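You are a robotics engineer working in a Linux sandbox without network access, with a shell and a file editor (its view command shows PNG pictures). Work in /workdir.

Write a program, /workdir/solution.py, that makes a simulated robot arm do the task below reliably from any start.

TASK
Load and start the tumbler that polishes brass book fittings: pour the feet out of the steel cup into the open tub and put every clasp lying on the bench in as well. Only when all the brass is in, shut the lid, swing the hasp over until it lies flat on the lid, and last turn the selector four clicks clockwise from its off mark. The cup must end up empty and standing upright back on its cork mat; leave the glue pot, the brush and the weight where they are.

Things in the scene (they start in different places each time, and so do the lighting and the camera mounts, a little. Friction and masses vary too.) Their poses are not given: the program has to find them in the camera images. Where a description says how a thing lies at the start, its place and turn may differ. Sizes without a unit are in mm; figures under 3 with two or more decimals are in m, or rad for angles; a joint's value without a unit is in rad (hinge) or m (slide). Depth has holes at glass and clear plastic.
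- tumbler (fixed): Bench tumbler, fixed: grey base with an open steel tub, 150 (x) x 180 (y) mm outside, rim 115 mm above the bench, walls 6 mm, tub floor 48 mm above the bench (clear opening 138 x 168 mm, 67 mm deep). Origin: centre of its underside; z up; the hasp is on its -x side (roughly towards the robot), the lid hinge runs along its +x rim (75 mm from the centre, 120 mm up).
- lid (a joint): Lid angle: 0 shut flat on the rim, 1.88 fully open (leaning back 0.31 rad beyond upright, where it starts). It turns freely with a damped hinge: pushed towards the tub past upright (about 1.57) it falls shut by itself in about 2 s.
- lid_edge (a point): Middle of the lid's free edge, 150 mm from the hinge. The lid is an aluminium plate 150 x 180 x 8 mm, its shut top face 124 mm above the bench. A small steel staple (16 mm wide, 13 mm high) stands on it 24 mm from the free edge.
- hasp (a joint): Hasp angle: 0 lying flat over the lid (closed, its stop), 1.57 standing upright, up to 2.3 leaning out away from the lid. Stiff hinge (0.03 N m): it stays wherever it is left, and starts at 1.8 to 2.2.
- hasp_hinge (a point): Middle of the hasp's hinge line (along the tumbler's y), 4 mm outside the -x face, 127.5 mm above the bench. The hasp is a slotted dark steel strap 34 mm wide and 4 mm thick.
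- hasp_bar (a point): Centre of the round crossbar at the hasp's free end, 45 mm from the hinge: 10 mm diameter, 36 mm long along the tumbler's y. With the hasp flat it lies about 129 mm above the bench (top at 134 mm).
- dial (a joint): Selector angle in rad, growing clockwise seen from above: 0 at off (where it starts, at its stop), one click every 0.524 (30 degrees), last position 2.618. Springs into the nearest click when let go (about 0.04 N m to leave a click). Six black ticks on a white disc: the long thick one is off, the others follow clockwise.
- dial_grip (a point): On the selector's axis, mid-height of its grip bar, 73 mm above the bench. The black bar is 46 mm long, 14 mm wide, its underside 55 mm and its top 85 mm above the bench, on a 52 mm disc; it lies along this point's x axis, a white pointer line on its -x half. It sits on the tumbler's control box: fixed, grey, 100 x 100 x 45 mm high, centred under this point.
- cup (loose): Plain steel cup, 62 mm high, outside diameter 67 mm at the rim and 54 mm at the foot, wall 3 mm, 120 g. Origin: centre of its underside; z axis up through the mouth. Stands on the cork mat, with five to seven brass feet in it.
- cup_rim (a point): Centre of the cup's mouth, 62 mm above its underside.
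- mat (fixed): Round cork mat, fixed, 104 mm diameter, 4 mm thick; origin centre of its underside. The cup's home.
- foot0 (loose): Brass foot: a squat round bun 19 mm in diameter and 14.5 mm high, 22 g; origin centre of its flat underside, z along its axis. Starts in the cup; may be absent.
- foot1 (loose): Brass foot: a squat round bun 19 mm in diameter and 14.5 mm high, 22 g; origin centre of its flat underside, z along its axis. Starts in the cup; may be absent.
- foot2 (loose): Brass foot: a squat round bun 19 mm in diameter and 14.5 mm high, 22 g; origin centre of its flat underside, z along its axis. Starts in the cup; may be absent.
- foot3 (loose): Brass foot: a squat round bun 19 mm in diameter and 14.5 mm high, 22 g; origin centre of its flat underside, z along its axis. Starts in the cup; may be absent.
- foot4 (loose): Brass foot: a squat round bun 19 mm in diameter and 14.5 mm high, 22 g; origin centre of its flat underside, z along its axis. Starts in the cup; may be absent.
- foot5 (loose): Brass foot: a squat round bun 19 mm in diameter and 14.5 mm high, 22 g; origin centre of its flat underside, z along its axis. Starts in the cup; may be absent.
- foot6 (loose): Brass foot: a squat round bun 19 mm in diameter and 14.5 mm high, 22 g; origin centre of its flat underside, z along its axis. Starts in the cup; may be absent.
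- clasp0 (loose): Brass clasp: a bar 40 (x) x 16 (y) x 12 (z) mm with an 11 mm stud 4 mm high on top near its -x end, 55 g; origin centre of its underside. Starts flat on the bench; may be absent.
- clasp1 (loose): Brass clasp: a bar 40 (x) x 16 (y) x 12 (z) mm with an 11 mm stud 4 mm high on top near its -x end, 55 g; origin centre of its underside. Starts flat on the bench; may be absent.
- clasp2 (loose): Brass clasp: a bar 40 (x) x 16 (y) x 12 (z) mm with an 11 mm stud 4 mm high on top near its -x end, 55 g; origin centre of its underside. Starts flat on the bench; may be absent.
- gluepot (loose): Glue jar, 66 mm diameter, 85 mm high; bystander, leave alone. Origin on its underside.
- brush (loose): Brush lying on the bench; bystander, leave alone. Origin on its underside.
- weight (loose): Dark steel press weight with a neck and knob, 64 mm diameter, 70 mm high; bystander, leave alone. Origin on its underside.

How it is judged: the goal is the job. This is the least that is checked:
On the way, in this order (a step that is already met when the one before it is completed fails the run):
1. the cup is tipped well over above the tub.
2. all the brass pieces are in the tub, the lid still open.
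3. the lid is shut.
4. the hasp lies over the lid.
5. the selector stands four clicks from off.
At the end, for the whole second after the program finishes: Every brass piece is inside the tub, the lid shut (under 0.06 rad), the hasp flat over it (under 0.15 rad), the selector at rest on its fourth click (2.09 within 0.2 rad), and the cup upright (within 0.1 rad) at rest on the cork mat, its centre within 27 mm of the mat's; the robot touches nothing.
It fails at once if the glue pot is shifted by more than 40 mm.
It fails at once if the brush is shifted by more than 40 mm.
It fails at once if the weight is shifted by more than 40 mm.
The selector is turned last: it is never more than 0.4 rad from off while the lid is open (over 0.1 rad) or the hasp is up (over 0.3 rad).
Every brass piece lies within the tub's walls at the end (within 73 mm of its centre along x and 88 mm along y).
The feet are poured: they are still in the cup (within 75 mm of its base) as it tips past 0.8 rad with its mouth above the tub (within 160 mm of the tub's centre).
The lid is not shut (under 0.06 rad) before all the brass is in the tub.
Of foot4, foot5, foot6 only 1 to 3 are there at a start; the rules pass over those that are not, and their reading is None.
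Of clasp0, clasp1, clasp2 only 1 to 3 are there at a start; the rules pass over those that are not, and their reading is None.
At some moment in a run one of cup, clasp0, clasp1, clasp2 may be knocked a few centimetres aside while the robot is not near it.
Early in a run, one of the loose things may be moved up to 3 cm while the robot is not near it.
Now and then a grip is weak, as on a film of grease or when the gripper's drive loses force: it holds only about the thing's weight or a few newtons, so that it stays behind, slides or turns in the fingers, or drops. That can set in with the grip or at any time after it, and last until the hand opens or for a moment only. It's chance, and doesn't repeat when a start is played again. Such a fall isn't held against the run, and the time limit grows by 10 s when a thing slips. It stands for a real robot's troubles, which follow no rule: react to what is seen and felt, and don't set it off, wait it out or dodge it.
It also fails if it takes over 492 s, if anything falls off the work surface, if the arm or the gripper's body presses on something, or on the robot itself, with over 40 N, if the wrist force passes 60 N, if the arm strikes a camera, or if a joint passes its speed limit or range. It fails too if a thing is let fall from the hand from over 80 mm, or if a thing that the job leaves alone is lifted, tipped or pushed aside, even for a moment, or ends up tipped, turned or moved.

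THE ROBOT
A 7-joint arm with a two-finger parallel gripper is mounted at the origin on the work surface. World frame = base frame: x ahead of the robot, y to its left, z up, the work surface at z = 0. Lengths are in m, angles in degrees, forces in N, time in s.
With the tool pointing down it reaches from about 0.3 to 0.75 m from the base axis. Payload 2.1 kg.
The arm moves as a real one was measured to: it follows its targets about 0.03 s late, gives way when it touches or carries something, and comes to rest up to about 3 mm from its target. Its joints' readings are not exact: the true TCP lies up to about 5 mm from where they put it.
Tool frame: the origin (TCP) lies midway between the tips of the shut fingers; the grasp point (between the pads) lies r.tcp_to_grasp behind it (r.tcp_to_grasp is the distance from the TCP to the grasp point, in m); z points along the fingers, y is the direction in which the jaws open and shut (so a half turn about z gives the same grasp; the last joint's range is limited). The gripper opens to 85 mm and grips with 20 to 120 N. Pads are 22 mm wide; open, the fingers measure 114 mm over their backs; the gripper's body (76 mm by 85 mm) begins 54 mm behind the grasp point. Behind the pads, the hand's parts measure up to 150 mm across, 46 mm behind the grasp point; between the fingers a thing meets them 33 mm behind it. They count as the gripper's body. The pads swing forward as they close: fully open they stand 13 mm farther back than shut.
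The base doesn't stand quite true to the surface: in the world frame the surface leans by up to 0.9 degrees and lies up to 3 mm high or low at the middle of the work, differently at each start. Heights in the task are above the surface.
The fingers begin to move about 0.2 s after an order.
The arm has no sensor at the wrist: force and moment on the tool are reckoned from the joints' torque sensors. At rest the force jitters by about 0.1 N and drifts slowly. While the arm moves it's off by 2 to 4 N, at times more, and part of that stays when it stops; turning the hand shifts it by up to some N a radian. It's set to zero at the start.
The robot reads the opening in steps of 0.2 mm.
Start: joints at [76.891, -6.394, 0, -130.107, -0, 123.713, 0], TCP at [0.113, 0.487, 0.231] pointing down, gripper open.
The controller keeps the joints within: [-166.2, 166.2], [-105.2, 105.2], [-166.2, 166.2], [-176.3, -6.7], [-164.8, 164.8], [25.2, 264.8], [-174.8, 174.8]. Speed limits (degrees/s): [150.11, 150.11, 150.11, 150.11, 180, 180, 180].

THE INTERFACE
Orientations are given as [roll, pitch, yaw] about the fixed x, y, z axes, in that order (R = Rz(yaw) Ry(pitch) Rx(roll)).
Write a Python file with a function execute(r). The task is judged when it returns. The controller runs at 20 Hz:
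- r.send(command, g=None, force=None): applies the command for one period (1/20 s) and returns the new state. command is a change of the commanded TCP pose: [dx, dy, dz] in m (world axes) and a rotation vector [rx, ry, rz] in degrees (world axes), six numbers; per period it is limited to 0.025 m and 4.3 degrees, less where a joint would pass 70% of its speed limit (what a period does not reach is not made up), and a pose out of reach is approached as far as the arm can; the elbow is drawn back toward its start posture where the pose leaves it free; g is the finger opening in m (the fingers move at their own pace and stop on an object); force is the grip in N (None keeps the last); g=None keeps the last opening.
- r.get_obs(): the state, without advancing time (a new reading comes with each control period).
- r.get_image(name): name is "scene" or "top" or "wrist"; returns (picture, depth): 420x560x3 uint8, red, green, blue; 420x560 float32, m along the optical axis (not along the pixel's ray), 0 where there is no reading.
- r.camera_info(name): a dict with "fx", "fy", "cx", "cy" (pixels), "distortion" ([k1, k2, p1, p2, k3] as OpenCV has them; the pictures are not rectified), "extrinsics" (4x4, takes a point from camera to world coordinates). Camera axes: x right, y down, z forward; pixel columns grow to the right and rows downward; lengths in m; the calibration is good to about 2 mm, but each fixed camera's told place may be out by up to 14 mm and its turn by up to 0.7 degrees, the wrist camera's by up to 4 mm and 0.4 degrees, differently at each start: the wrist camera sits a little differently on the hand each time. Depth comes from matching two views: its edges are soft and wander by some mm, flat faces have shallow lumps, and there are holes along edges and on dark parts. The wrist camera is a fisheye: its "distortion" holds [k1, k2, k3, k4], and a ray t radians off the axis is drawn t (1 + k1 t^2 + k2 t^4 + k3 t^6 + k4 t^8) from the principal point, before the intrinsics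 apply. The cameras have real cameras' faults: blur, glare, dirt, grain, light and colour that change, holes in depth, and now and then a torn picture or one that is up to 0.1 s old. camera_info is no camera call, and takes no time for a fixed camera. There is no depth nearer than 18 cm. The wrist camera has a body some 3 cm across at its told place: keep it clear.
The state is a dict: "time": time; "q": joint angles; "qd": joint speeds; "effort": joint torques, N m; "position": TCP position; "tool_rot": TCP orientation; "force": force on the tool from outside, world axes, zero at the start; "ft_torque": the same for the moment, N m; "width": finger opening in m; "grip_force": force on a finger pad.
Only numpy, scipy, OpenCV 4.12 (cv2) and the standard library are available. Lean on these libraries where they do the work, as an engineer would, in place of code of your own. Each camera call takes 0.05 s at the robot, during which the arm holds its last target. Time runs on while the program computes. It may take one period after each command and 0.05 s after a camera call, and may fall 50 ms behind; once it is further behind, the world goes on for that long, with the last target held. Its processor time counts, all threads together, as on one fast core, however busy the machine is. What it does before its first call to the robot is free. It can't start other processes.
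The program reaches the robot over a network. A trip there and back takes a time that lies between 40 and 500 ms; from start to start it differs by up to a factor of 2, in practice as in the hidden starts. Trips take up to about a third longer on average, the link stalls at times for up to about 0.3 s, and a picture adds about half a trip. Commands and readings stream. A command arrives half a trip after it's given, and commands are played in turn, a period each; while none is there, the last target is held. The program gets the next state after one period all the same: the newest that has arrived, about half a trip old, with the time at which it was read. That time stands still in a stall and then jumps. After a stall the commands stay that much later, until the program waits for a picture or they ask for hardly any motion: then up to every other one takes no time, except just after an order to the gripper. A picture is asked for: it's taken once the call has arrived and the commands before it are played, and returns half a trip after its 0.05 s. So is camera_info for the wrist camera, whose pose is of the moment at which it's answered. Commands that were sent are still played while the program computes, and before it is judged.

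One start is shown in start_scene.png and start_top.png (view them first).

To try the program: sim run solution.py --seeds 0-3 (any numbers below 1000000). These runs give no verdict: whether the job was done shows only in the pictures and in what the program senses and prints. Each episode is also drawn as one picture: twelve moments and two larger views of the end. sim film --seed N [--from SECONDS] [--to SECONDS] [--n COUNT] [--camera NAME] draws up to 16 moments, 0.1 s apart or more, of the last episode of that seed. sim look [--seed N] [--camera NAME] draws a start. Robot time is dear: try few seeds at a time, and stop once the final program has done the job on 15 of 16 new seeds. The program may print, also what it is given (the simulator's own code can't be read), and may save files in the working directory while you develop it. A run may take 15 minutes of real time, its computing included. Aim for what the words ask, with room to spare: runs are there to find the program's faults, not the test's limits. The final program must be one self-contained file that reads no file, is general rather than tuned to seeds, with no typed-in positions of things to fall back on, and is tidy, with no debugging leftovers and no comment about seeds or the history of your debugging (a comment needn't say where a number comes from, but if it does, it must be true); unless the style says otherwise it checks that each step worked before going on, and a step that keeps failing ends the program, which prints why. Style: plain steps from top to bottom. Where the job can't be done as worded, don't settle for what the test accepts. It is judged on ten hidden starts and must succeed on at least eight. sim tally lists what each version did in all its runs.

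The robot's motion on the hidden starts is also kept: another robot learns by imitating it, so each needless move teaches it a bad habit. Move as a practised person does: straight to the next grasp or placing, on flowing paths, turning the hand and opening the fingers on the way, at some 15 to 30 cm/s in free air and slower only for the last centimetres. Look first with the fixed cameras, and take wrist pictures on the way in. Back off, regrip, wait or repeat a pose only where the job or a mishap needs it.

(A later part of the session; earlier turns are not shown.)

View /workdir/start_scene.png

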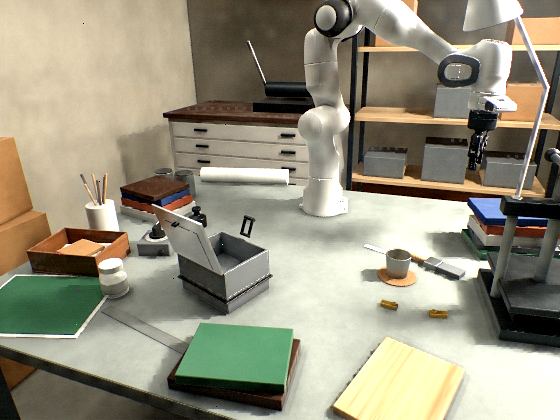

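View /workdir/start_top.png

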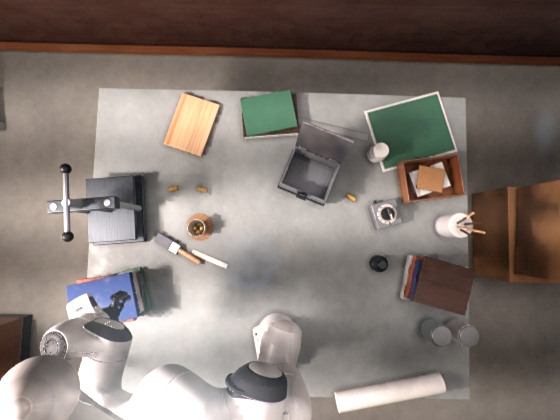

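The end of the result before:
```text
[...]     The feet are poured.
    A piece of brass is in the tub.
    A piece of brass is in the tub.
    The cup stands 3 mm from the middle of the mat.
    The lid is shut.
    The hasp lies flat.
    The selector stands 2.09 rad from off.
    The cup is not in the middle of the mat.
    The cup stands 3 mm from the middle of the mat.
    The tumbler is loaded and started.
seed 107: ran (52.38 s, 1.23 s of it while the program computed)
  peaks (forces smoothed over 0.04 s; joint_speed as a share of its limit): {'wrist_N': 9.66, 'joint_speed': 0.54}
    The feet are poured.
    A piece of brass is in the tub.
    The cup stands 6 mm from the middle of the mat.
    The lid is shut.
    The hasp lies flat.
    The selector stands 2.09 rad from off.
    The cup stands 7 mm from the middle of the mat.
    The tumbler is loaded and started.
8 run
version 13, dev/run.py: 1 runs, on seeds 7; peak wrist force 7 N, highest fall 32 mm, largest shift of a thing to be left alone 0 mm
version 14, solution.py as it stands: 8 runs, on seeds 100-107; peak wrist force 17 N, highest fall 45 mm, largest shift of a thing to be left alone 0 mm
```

```bash
cd /workdir; sim run solution.py --seeds 108-115 | grep -v -e printed -e drawn -e 'lid is shut' -e 'hasp lies' -e 'are poured'; sim tally | tail -1; python3 - <<'E'
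import cv2,glob,numpy as np
for k,seeds in enumerate((range(100,108),range(108,116))):
  ims=[]
  for s in seeds:
    f=sorted(glob.glob(f'pics/film_*_{s}.png'))[-1]; im=cv2.imread(f)
    top=cv2.resize(im[675+100:675+340,600+130:600+490],None,fx=2,fy=2,interpolation=cv2.INTER_CUBIC); w=cv2.resize(im[675:,:600][60:330,180:420],(427,480))
    t=np.hstack([top,w]); cv2.putText(t,str(s),(5,30),0,1,(0,0,255),2); ims.append(t)
  cv2.imwrite(f'pics/end{k}.png',np.vstack([np.hstack(ims[i:i+2]) for i in range(0,8,2)]))
E
```

View /workdir/pics/end0.png

View /workdir/pics/end1.png

```text
seed 108: ran (69.34 s, 1.58 s of it while the program computed)
  peaks (forces smoothed over 0.04 s; joint_speed as a share of its limit): {'wrist_N': 17.64, 'joint_speed': 0.52}
    A piece of brass is in the tub.
    A piece of brass is in the tub.
    The cup stands 3 mm from the middle of the mat.
    The selector stands 2.11 rad from off.
    The cup stands 3 mm from the middle of the mat.
    The tumbler is loaded and started.
seed 109: ran (24.7 s, 0.96 s of it while the program computed)
  peaks (forces smoothed over 0.04 s; joint_speed as a share of its limit): {'wrist_N': 5.99, 'joint_speed': 0.53}
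    Stopped: there is no clear path
seed 110: ran (63.41 s, 1.32 s of it while the program computed)
  peaks (forces smoothed over 0.04 s; joint_speed as a share of its limit): {'wrist_N': 15.72, 'joint_speed': 0.53}
    A piece of brass is in the tub.
    A piece of brass is in the tub.
    The cup stands 4 mm from the middle of the mat.
    The selector stands 2.11 rad from off.
    The cup stands 2 mm from the middle of the mat.
    The tumbler is loaded and started.
seed 111: ran (78.52 s, 1.39 s of it while the program computed)
  peaks (forces smoothed over 0.04 s; joint_speed as a share of its limit): {'wrist_N': 10.88, 'joint_speed': 0.53}
    A piece of brass is in the tub.
    A piece of brass is in the tub.
    The cup is not in the middle of the mat.
    The cup stands 3 mm from the middle of the mat.
    The selector stands 2.09 rad from off.
    The cup stands 6 mm from the middle of the mat.
    The tumbler is loaded and started.
seed 112: ran (76.64 s, 1.37 s of it while the program computed)
  peaks (forces smoothed over 0.04 s; joint_speed as a share of its limit): {'wrist_N': 8.94, 'joint_speed': 0.48}
    A piece of brass is in the tub.
    A piece of brass is in the tub.
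    The cup stands 2 mm from the middle of the mat.
    The selector stands 2.10 rad from off.
    The cup is not in the middle of the mat.
    The cup stands 5 mm from the middle of the mat.
    The tumbler is loaded and started.
seed 113: ran (62.06 s, 1.32 s of it while the program computed)
  peaks (forces smoothed over 0.04 s; joint_speed as a share of its limit): {'wrist_N': 11.82, 'joint_speed': 0.53}
    A piece of brass is in the tub.
    A piece of brass is in the tub.
    The cup stands 3 mm from the middle of the mat.
    The selector stands 2.10 rad from off.
    The cup stands 3 mm from the middle of the mat.
    The tumbler is loaded and started.
seed 114: ran (62.34 s, 1.3 s of it while the program computed)
  peaks (forces smoothed over 0.04 s; joint_speed as a share of its limit): {'wrist_N': 14.29, 'joint_speed': 0.53}
    A piece of brass is in the tub.
    The cup is not in the middle of the mat.
    The cup stands 1 mm from the middle of the mat.
    The selector stands 2.09 rad from off.
    The cup stands 3 mm from the middle of the mat.
    The tumbler is loaded and started.
seed 115: ran (72.82 s, 1.41 s of it while the program computed)
  peaks (forces smoothed over 0.04 s; joint_speed as a share of its limit): {'wrist_N': 17.48, 'joint_speed': 0.5}
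    A piece of brass is in the tub.
    A piece of brass is in the tub.
    The cup is not in the middle of the mat.
    The cup stands 6 mm from the middle of the mat.
    The selector stands 2.11 rad from off.
    The cup stands 5 mm from the middle of the mat.
    The tumbler is loaded and started.
8 run
version 14, solution.py as it stands: 16 runs, on seeds 100-115; peak wrist force 18 N, highest fall 50 mm, largest shift of a thing to be left alone 0 mm
```

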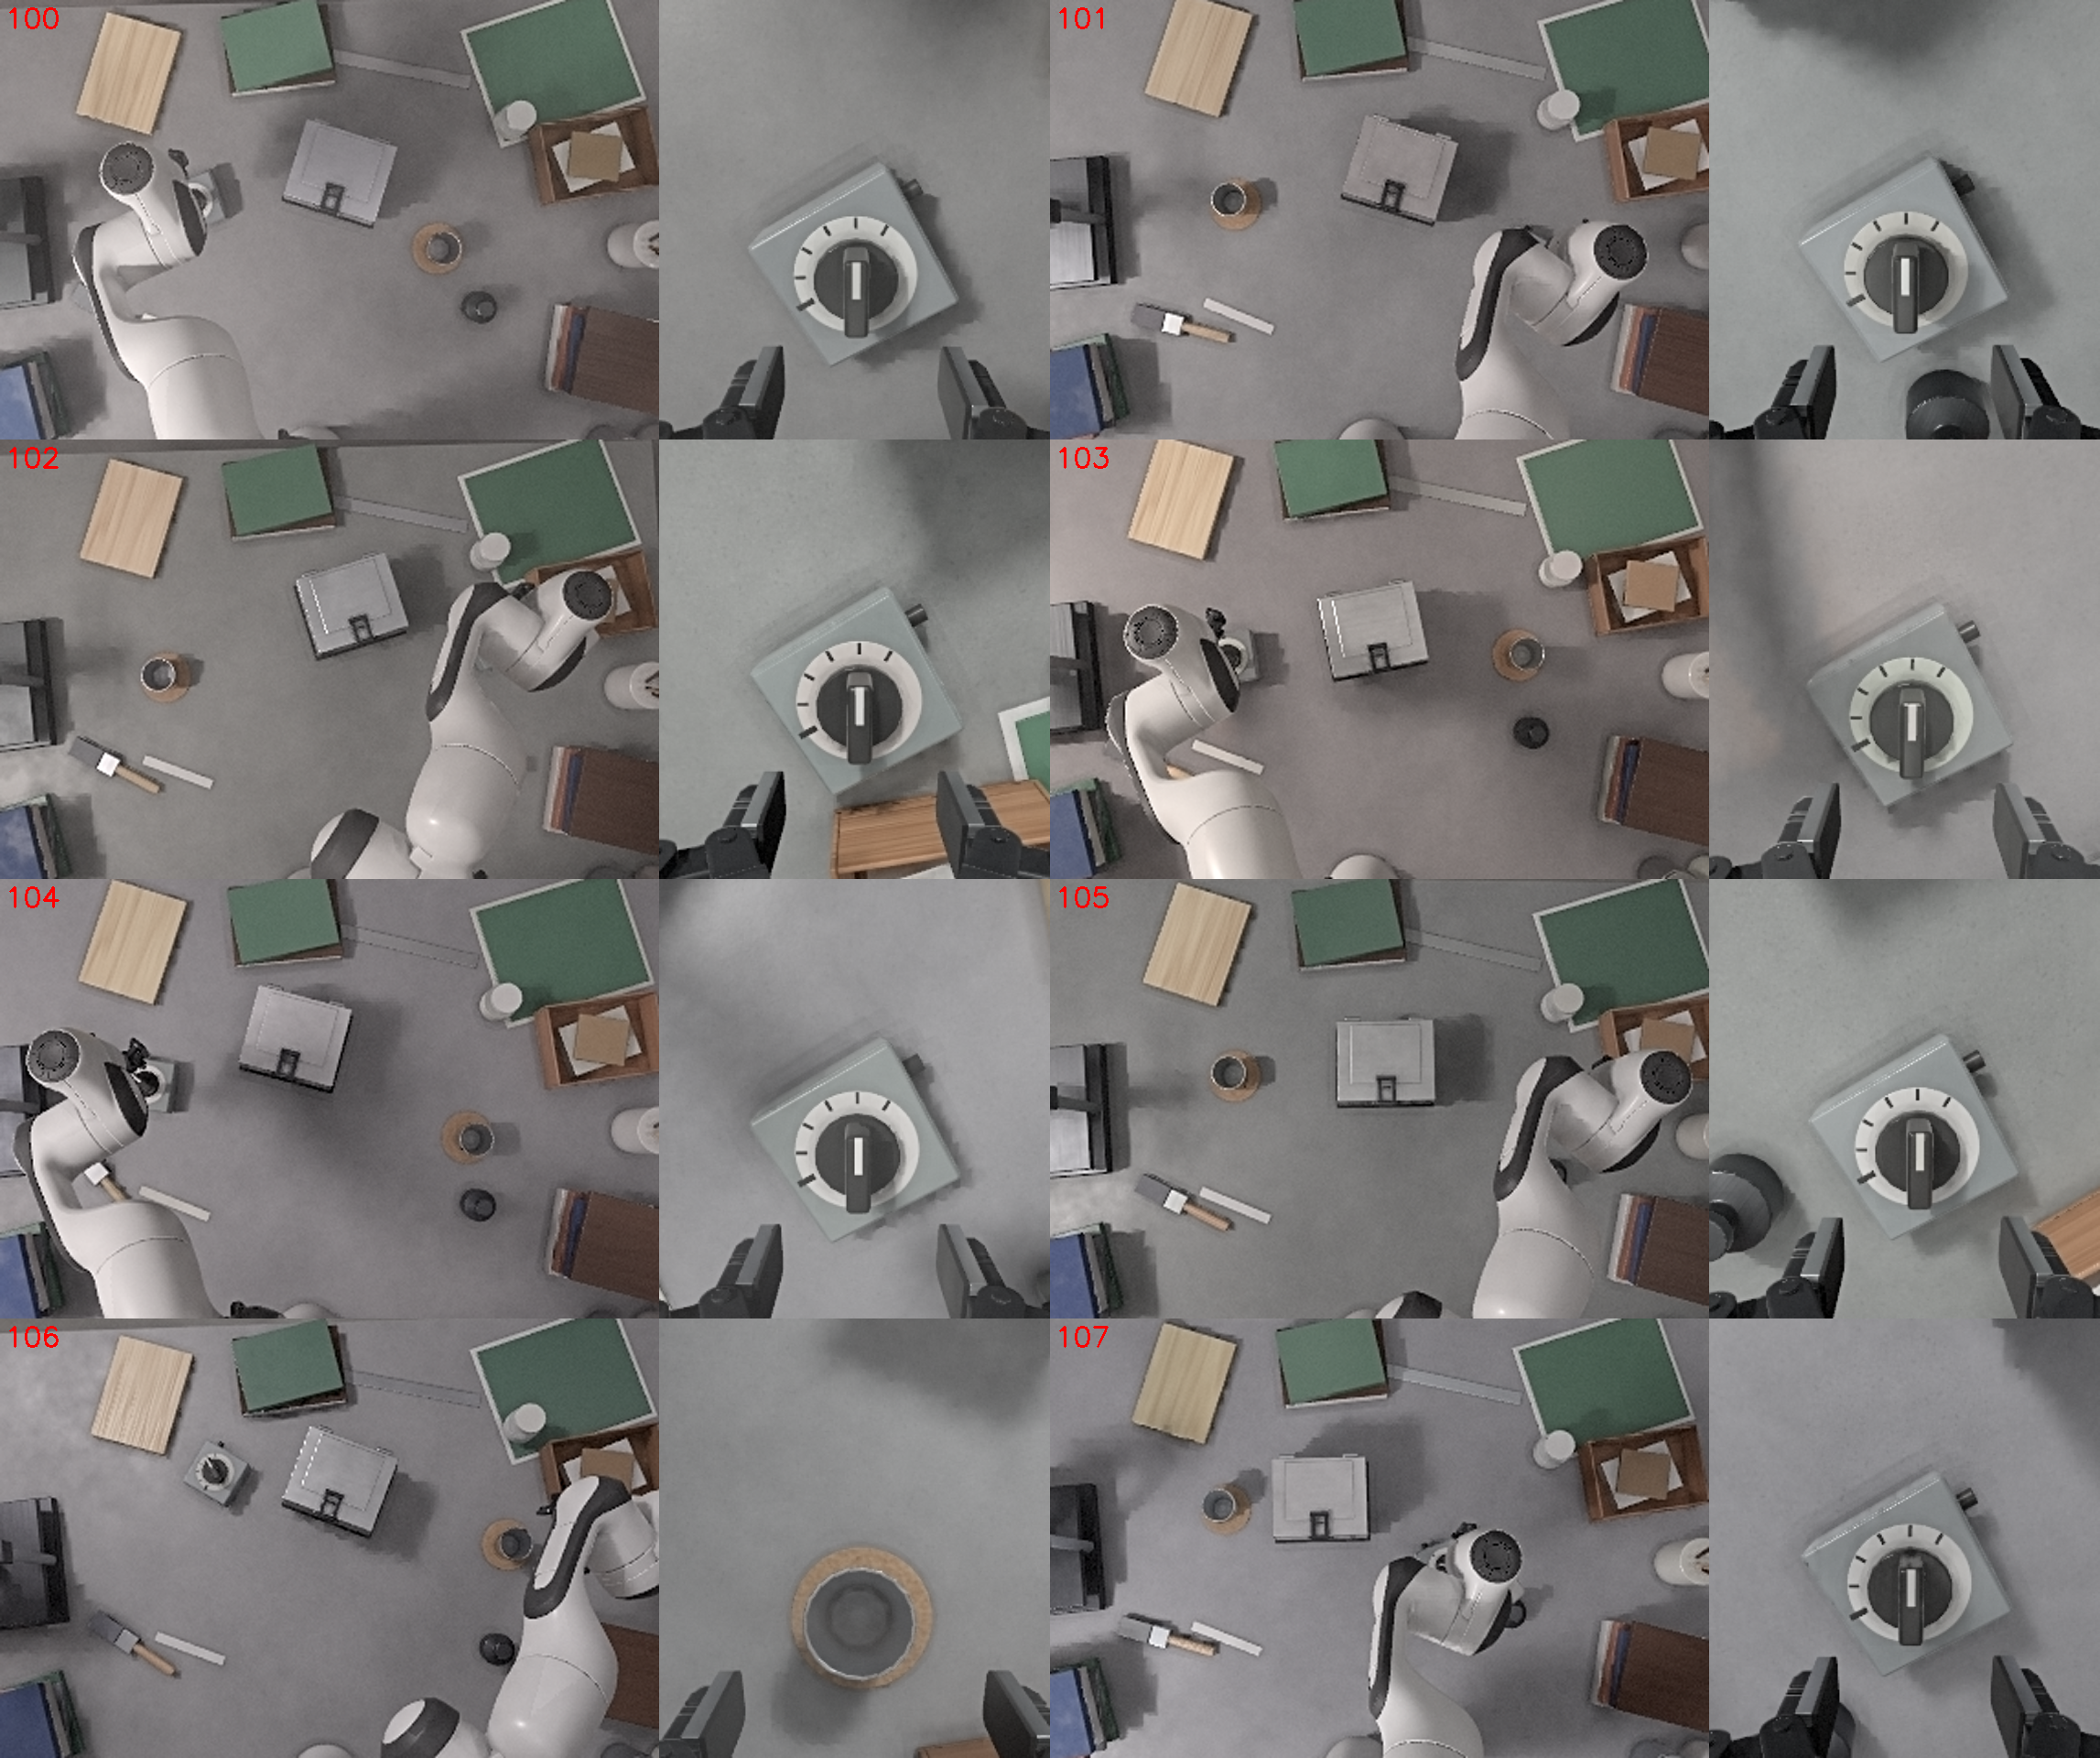

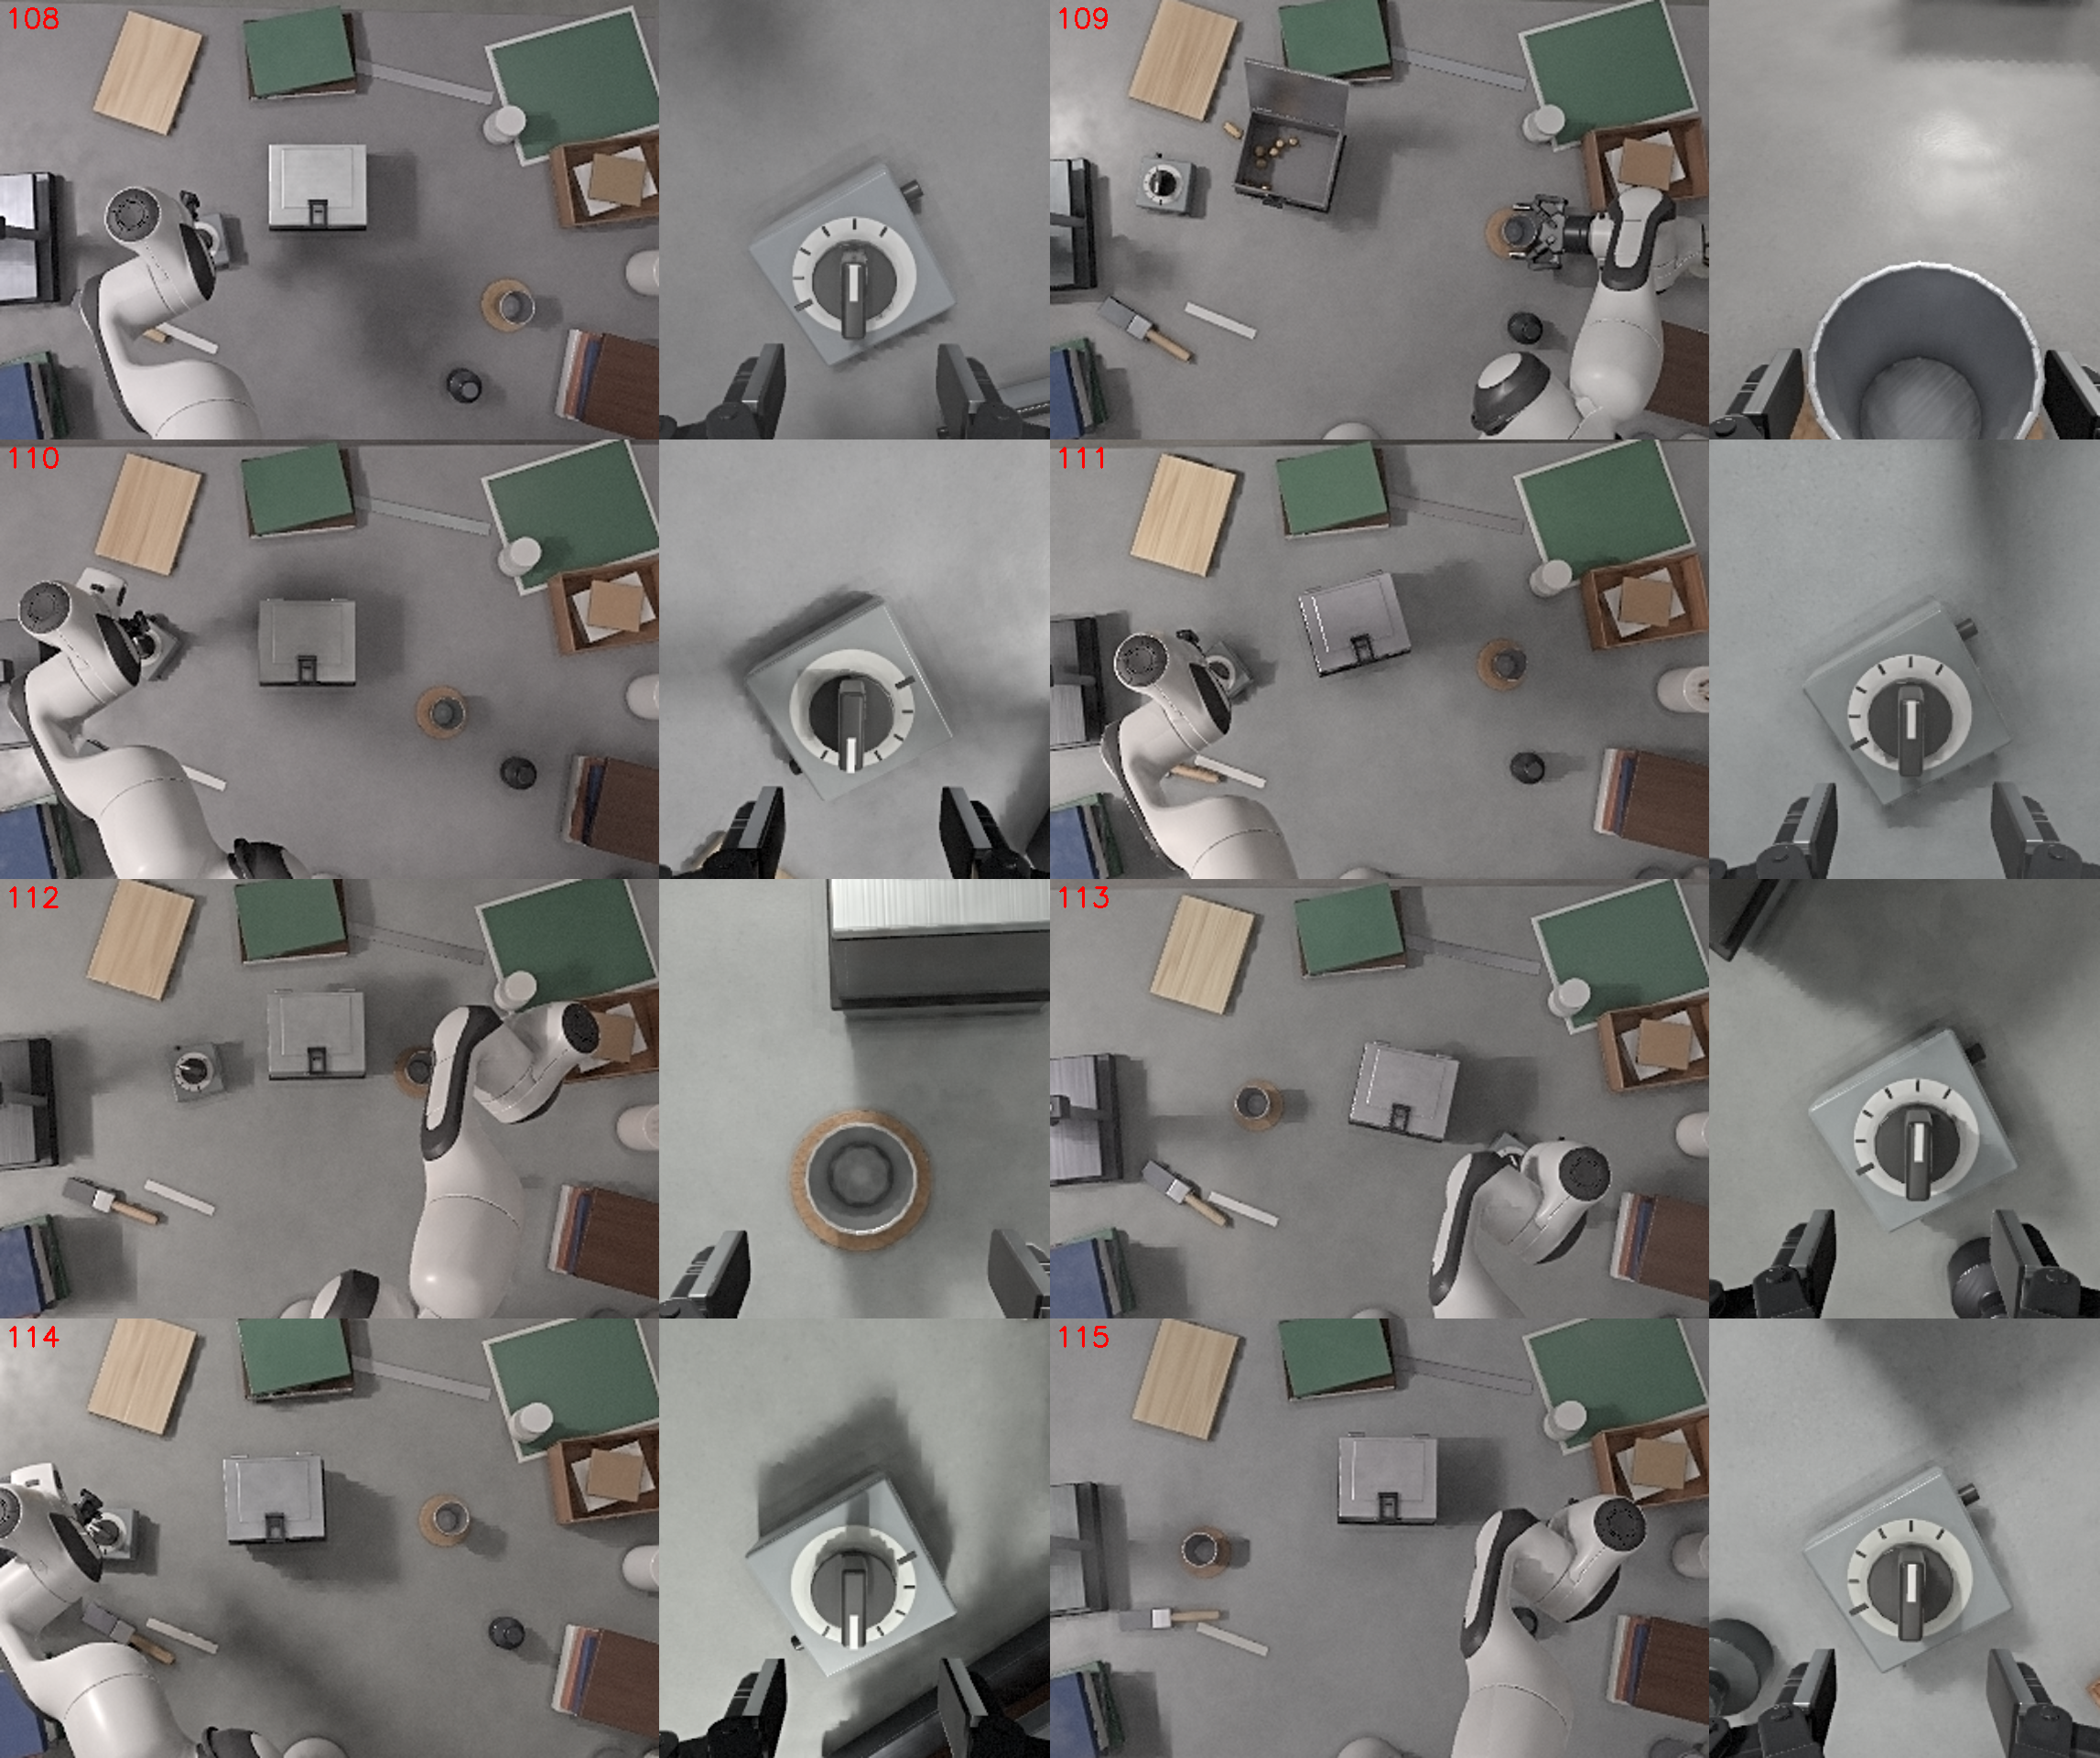

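```bash
cd /workdir && sim tally | tail -40; ls -l --time-style=full-iso solution.py; python -m py_compile solution.py && echo compiled; grep -nE "DBG|seed|open\(|pickle|np\.load" solution.py; wc -l solution.py
```

```text
versions 1-2: 12 runs
version 3, dev/exp1.py: 1 runs, on seeds 3; peak wrist force 25 N, highest fall 0 mm, largest shift of a thing to be left alone 0 mm
version 4, dev/run.py: 1 runs, on seeds 3; peak wrist force 7 N, highest fall 46 mm, largest shift of a thing to be left alone 0 mm
version 5, dev/run.py: 3 runs, on seeds 0-2; peak wrist force 28 N, highest fall 58 mm, largest shift of a thing to be left alone 0 mm
version 6, dev/run.py: 6 runs, on seeds 4-9; peak wrist force 15 N, highest fall 78 mm, largest shift of a thing to be left alone 0 mm
version 7, dev/run.py: 8 runs, on seeds 8,10-16; peak wrist force 14 N, highest fall 77 mm, largest shift of a thing to be left alone 0 mm
version 8, dev/v_pour.py: 2 runs, on seeds 4,7; peak wrist force 7 N, highest fall 63 mm, largest shift of a thing to be left alone 0 mm
version 9, dev/run.py: 4 runs, on seeds 4,7-8,15; peak wrist force 15 N, highest fall 43 mm, largest shift of a thing to be left alone 0 mm
version 10, dev/run.py: 1 runs, on seeds 14; peak wrist force 8 N, highest fall 32 mm, largest shift of a thing to be left alone 0 mm
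version 11, dev/run.py: 1 runs, on seeds 14; peak wrist force 60 N, highest fall 82 mm, largest shift of a thing to be left alone 0 mm
version 12, dev/run.py: 1 runs, on seeds 14; peak wrist force 8 N, highest fall 59 mm, largest shift of a thing to be left alone 0 mm
version 13, dev/run.py: 1 runs, on seeds 7; peak wrist force 7 N, highest fall 32 mm, largest shift of a thing to be left alone 0 mm
version 14, solution.py as it stands: 16 runs, on seeds 100-115; peak wrist force 18 N, highest fall 50 mm, largest shift of a thing to be left alone 0 mm
-rw-r--r-- 1 agent agent 52795 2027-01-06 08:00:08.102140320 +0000 solution.py
compiled
1155 solution.py
```

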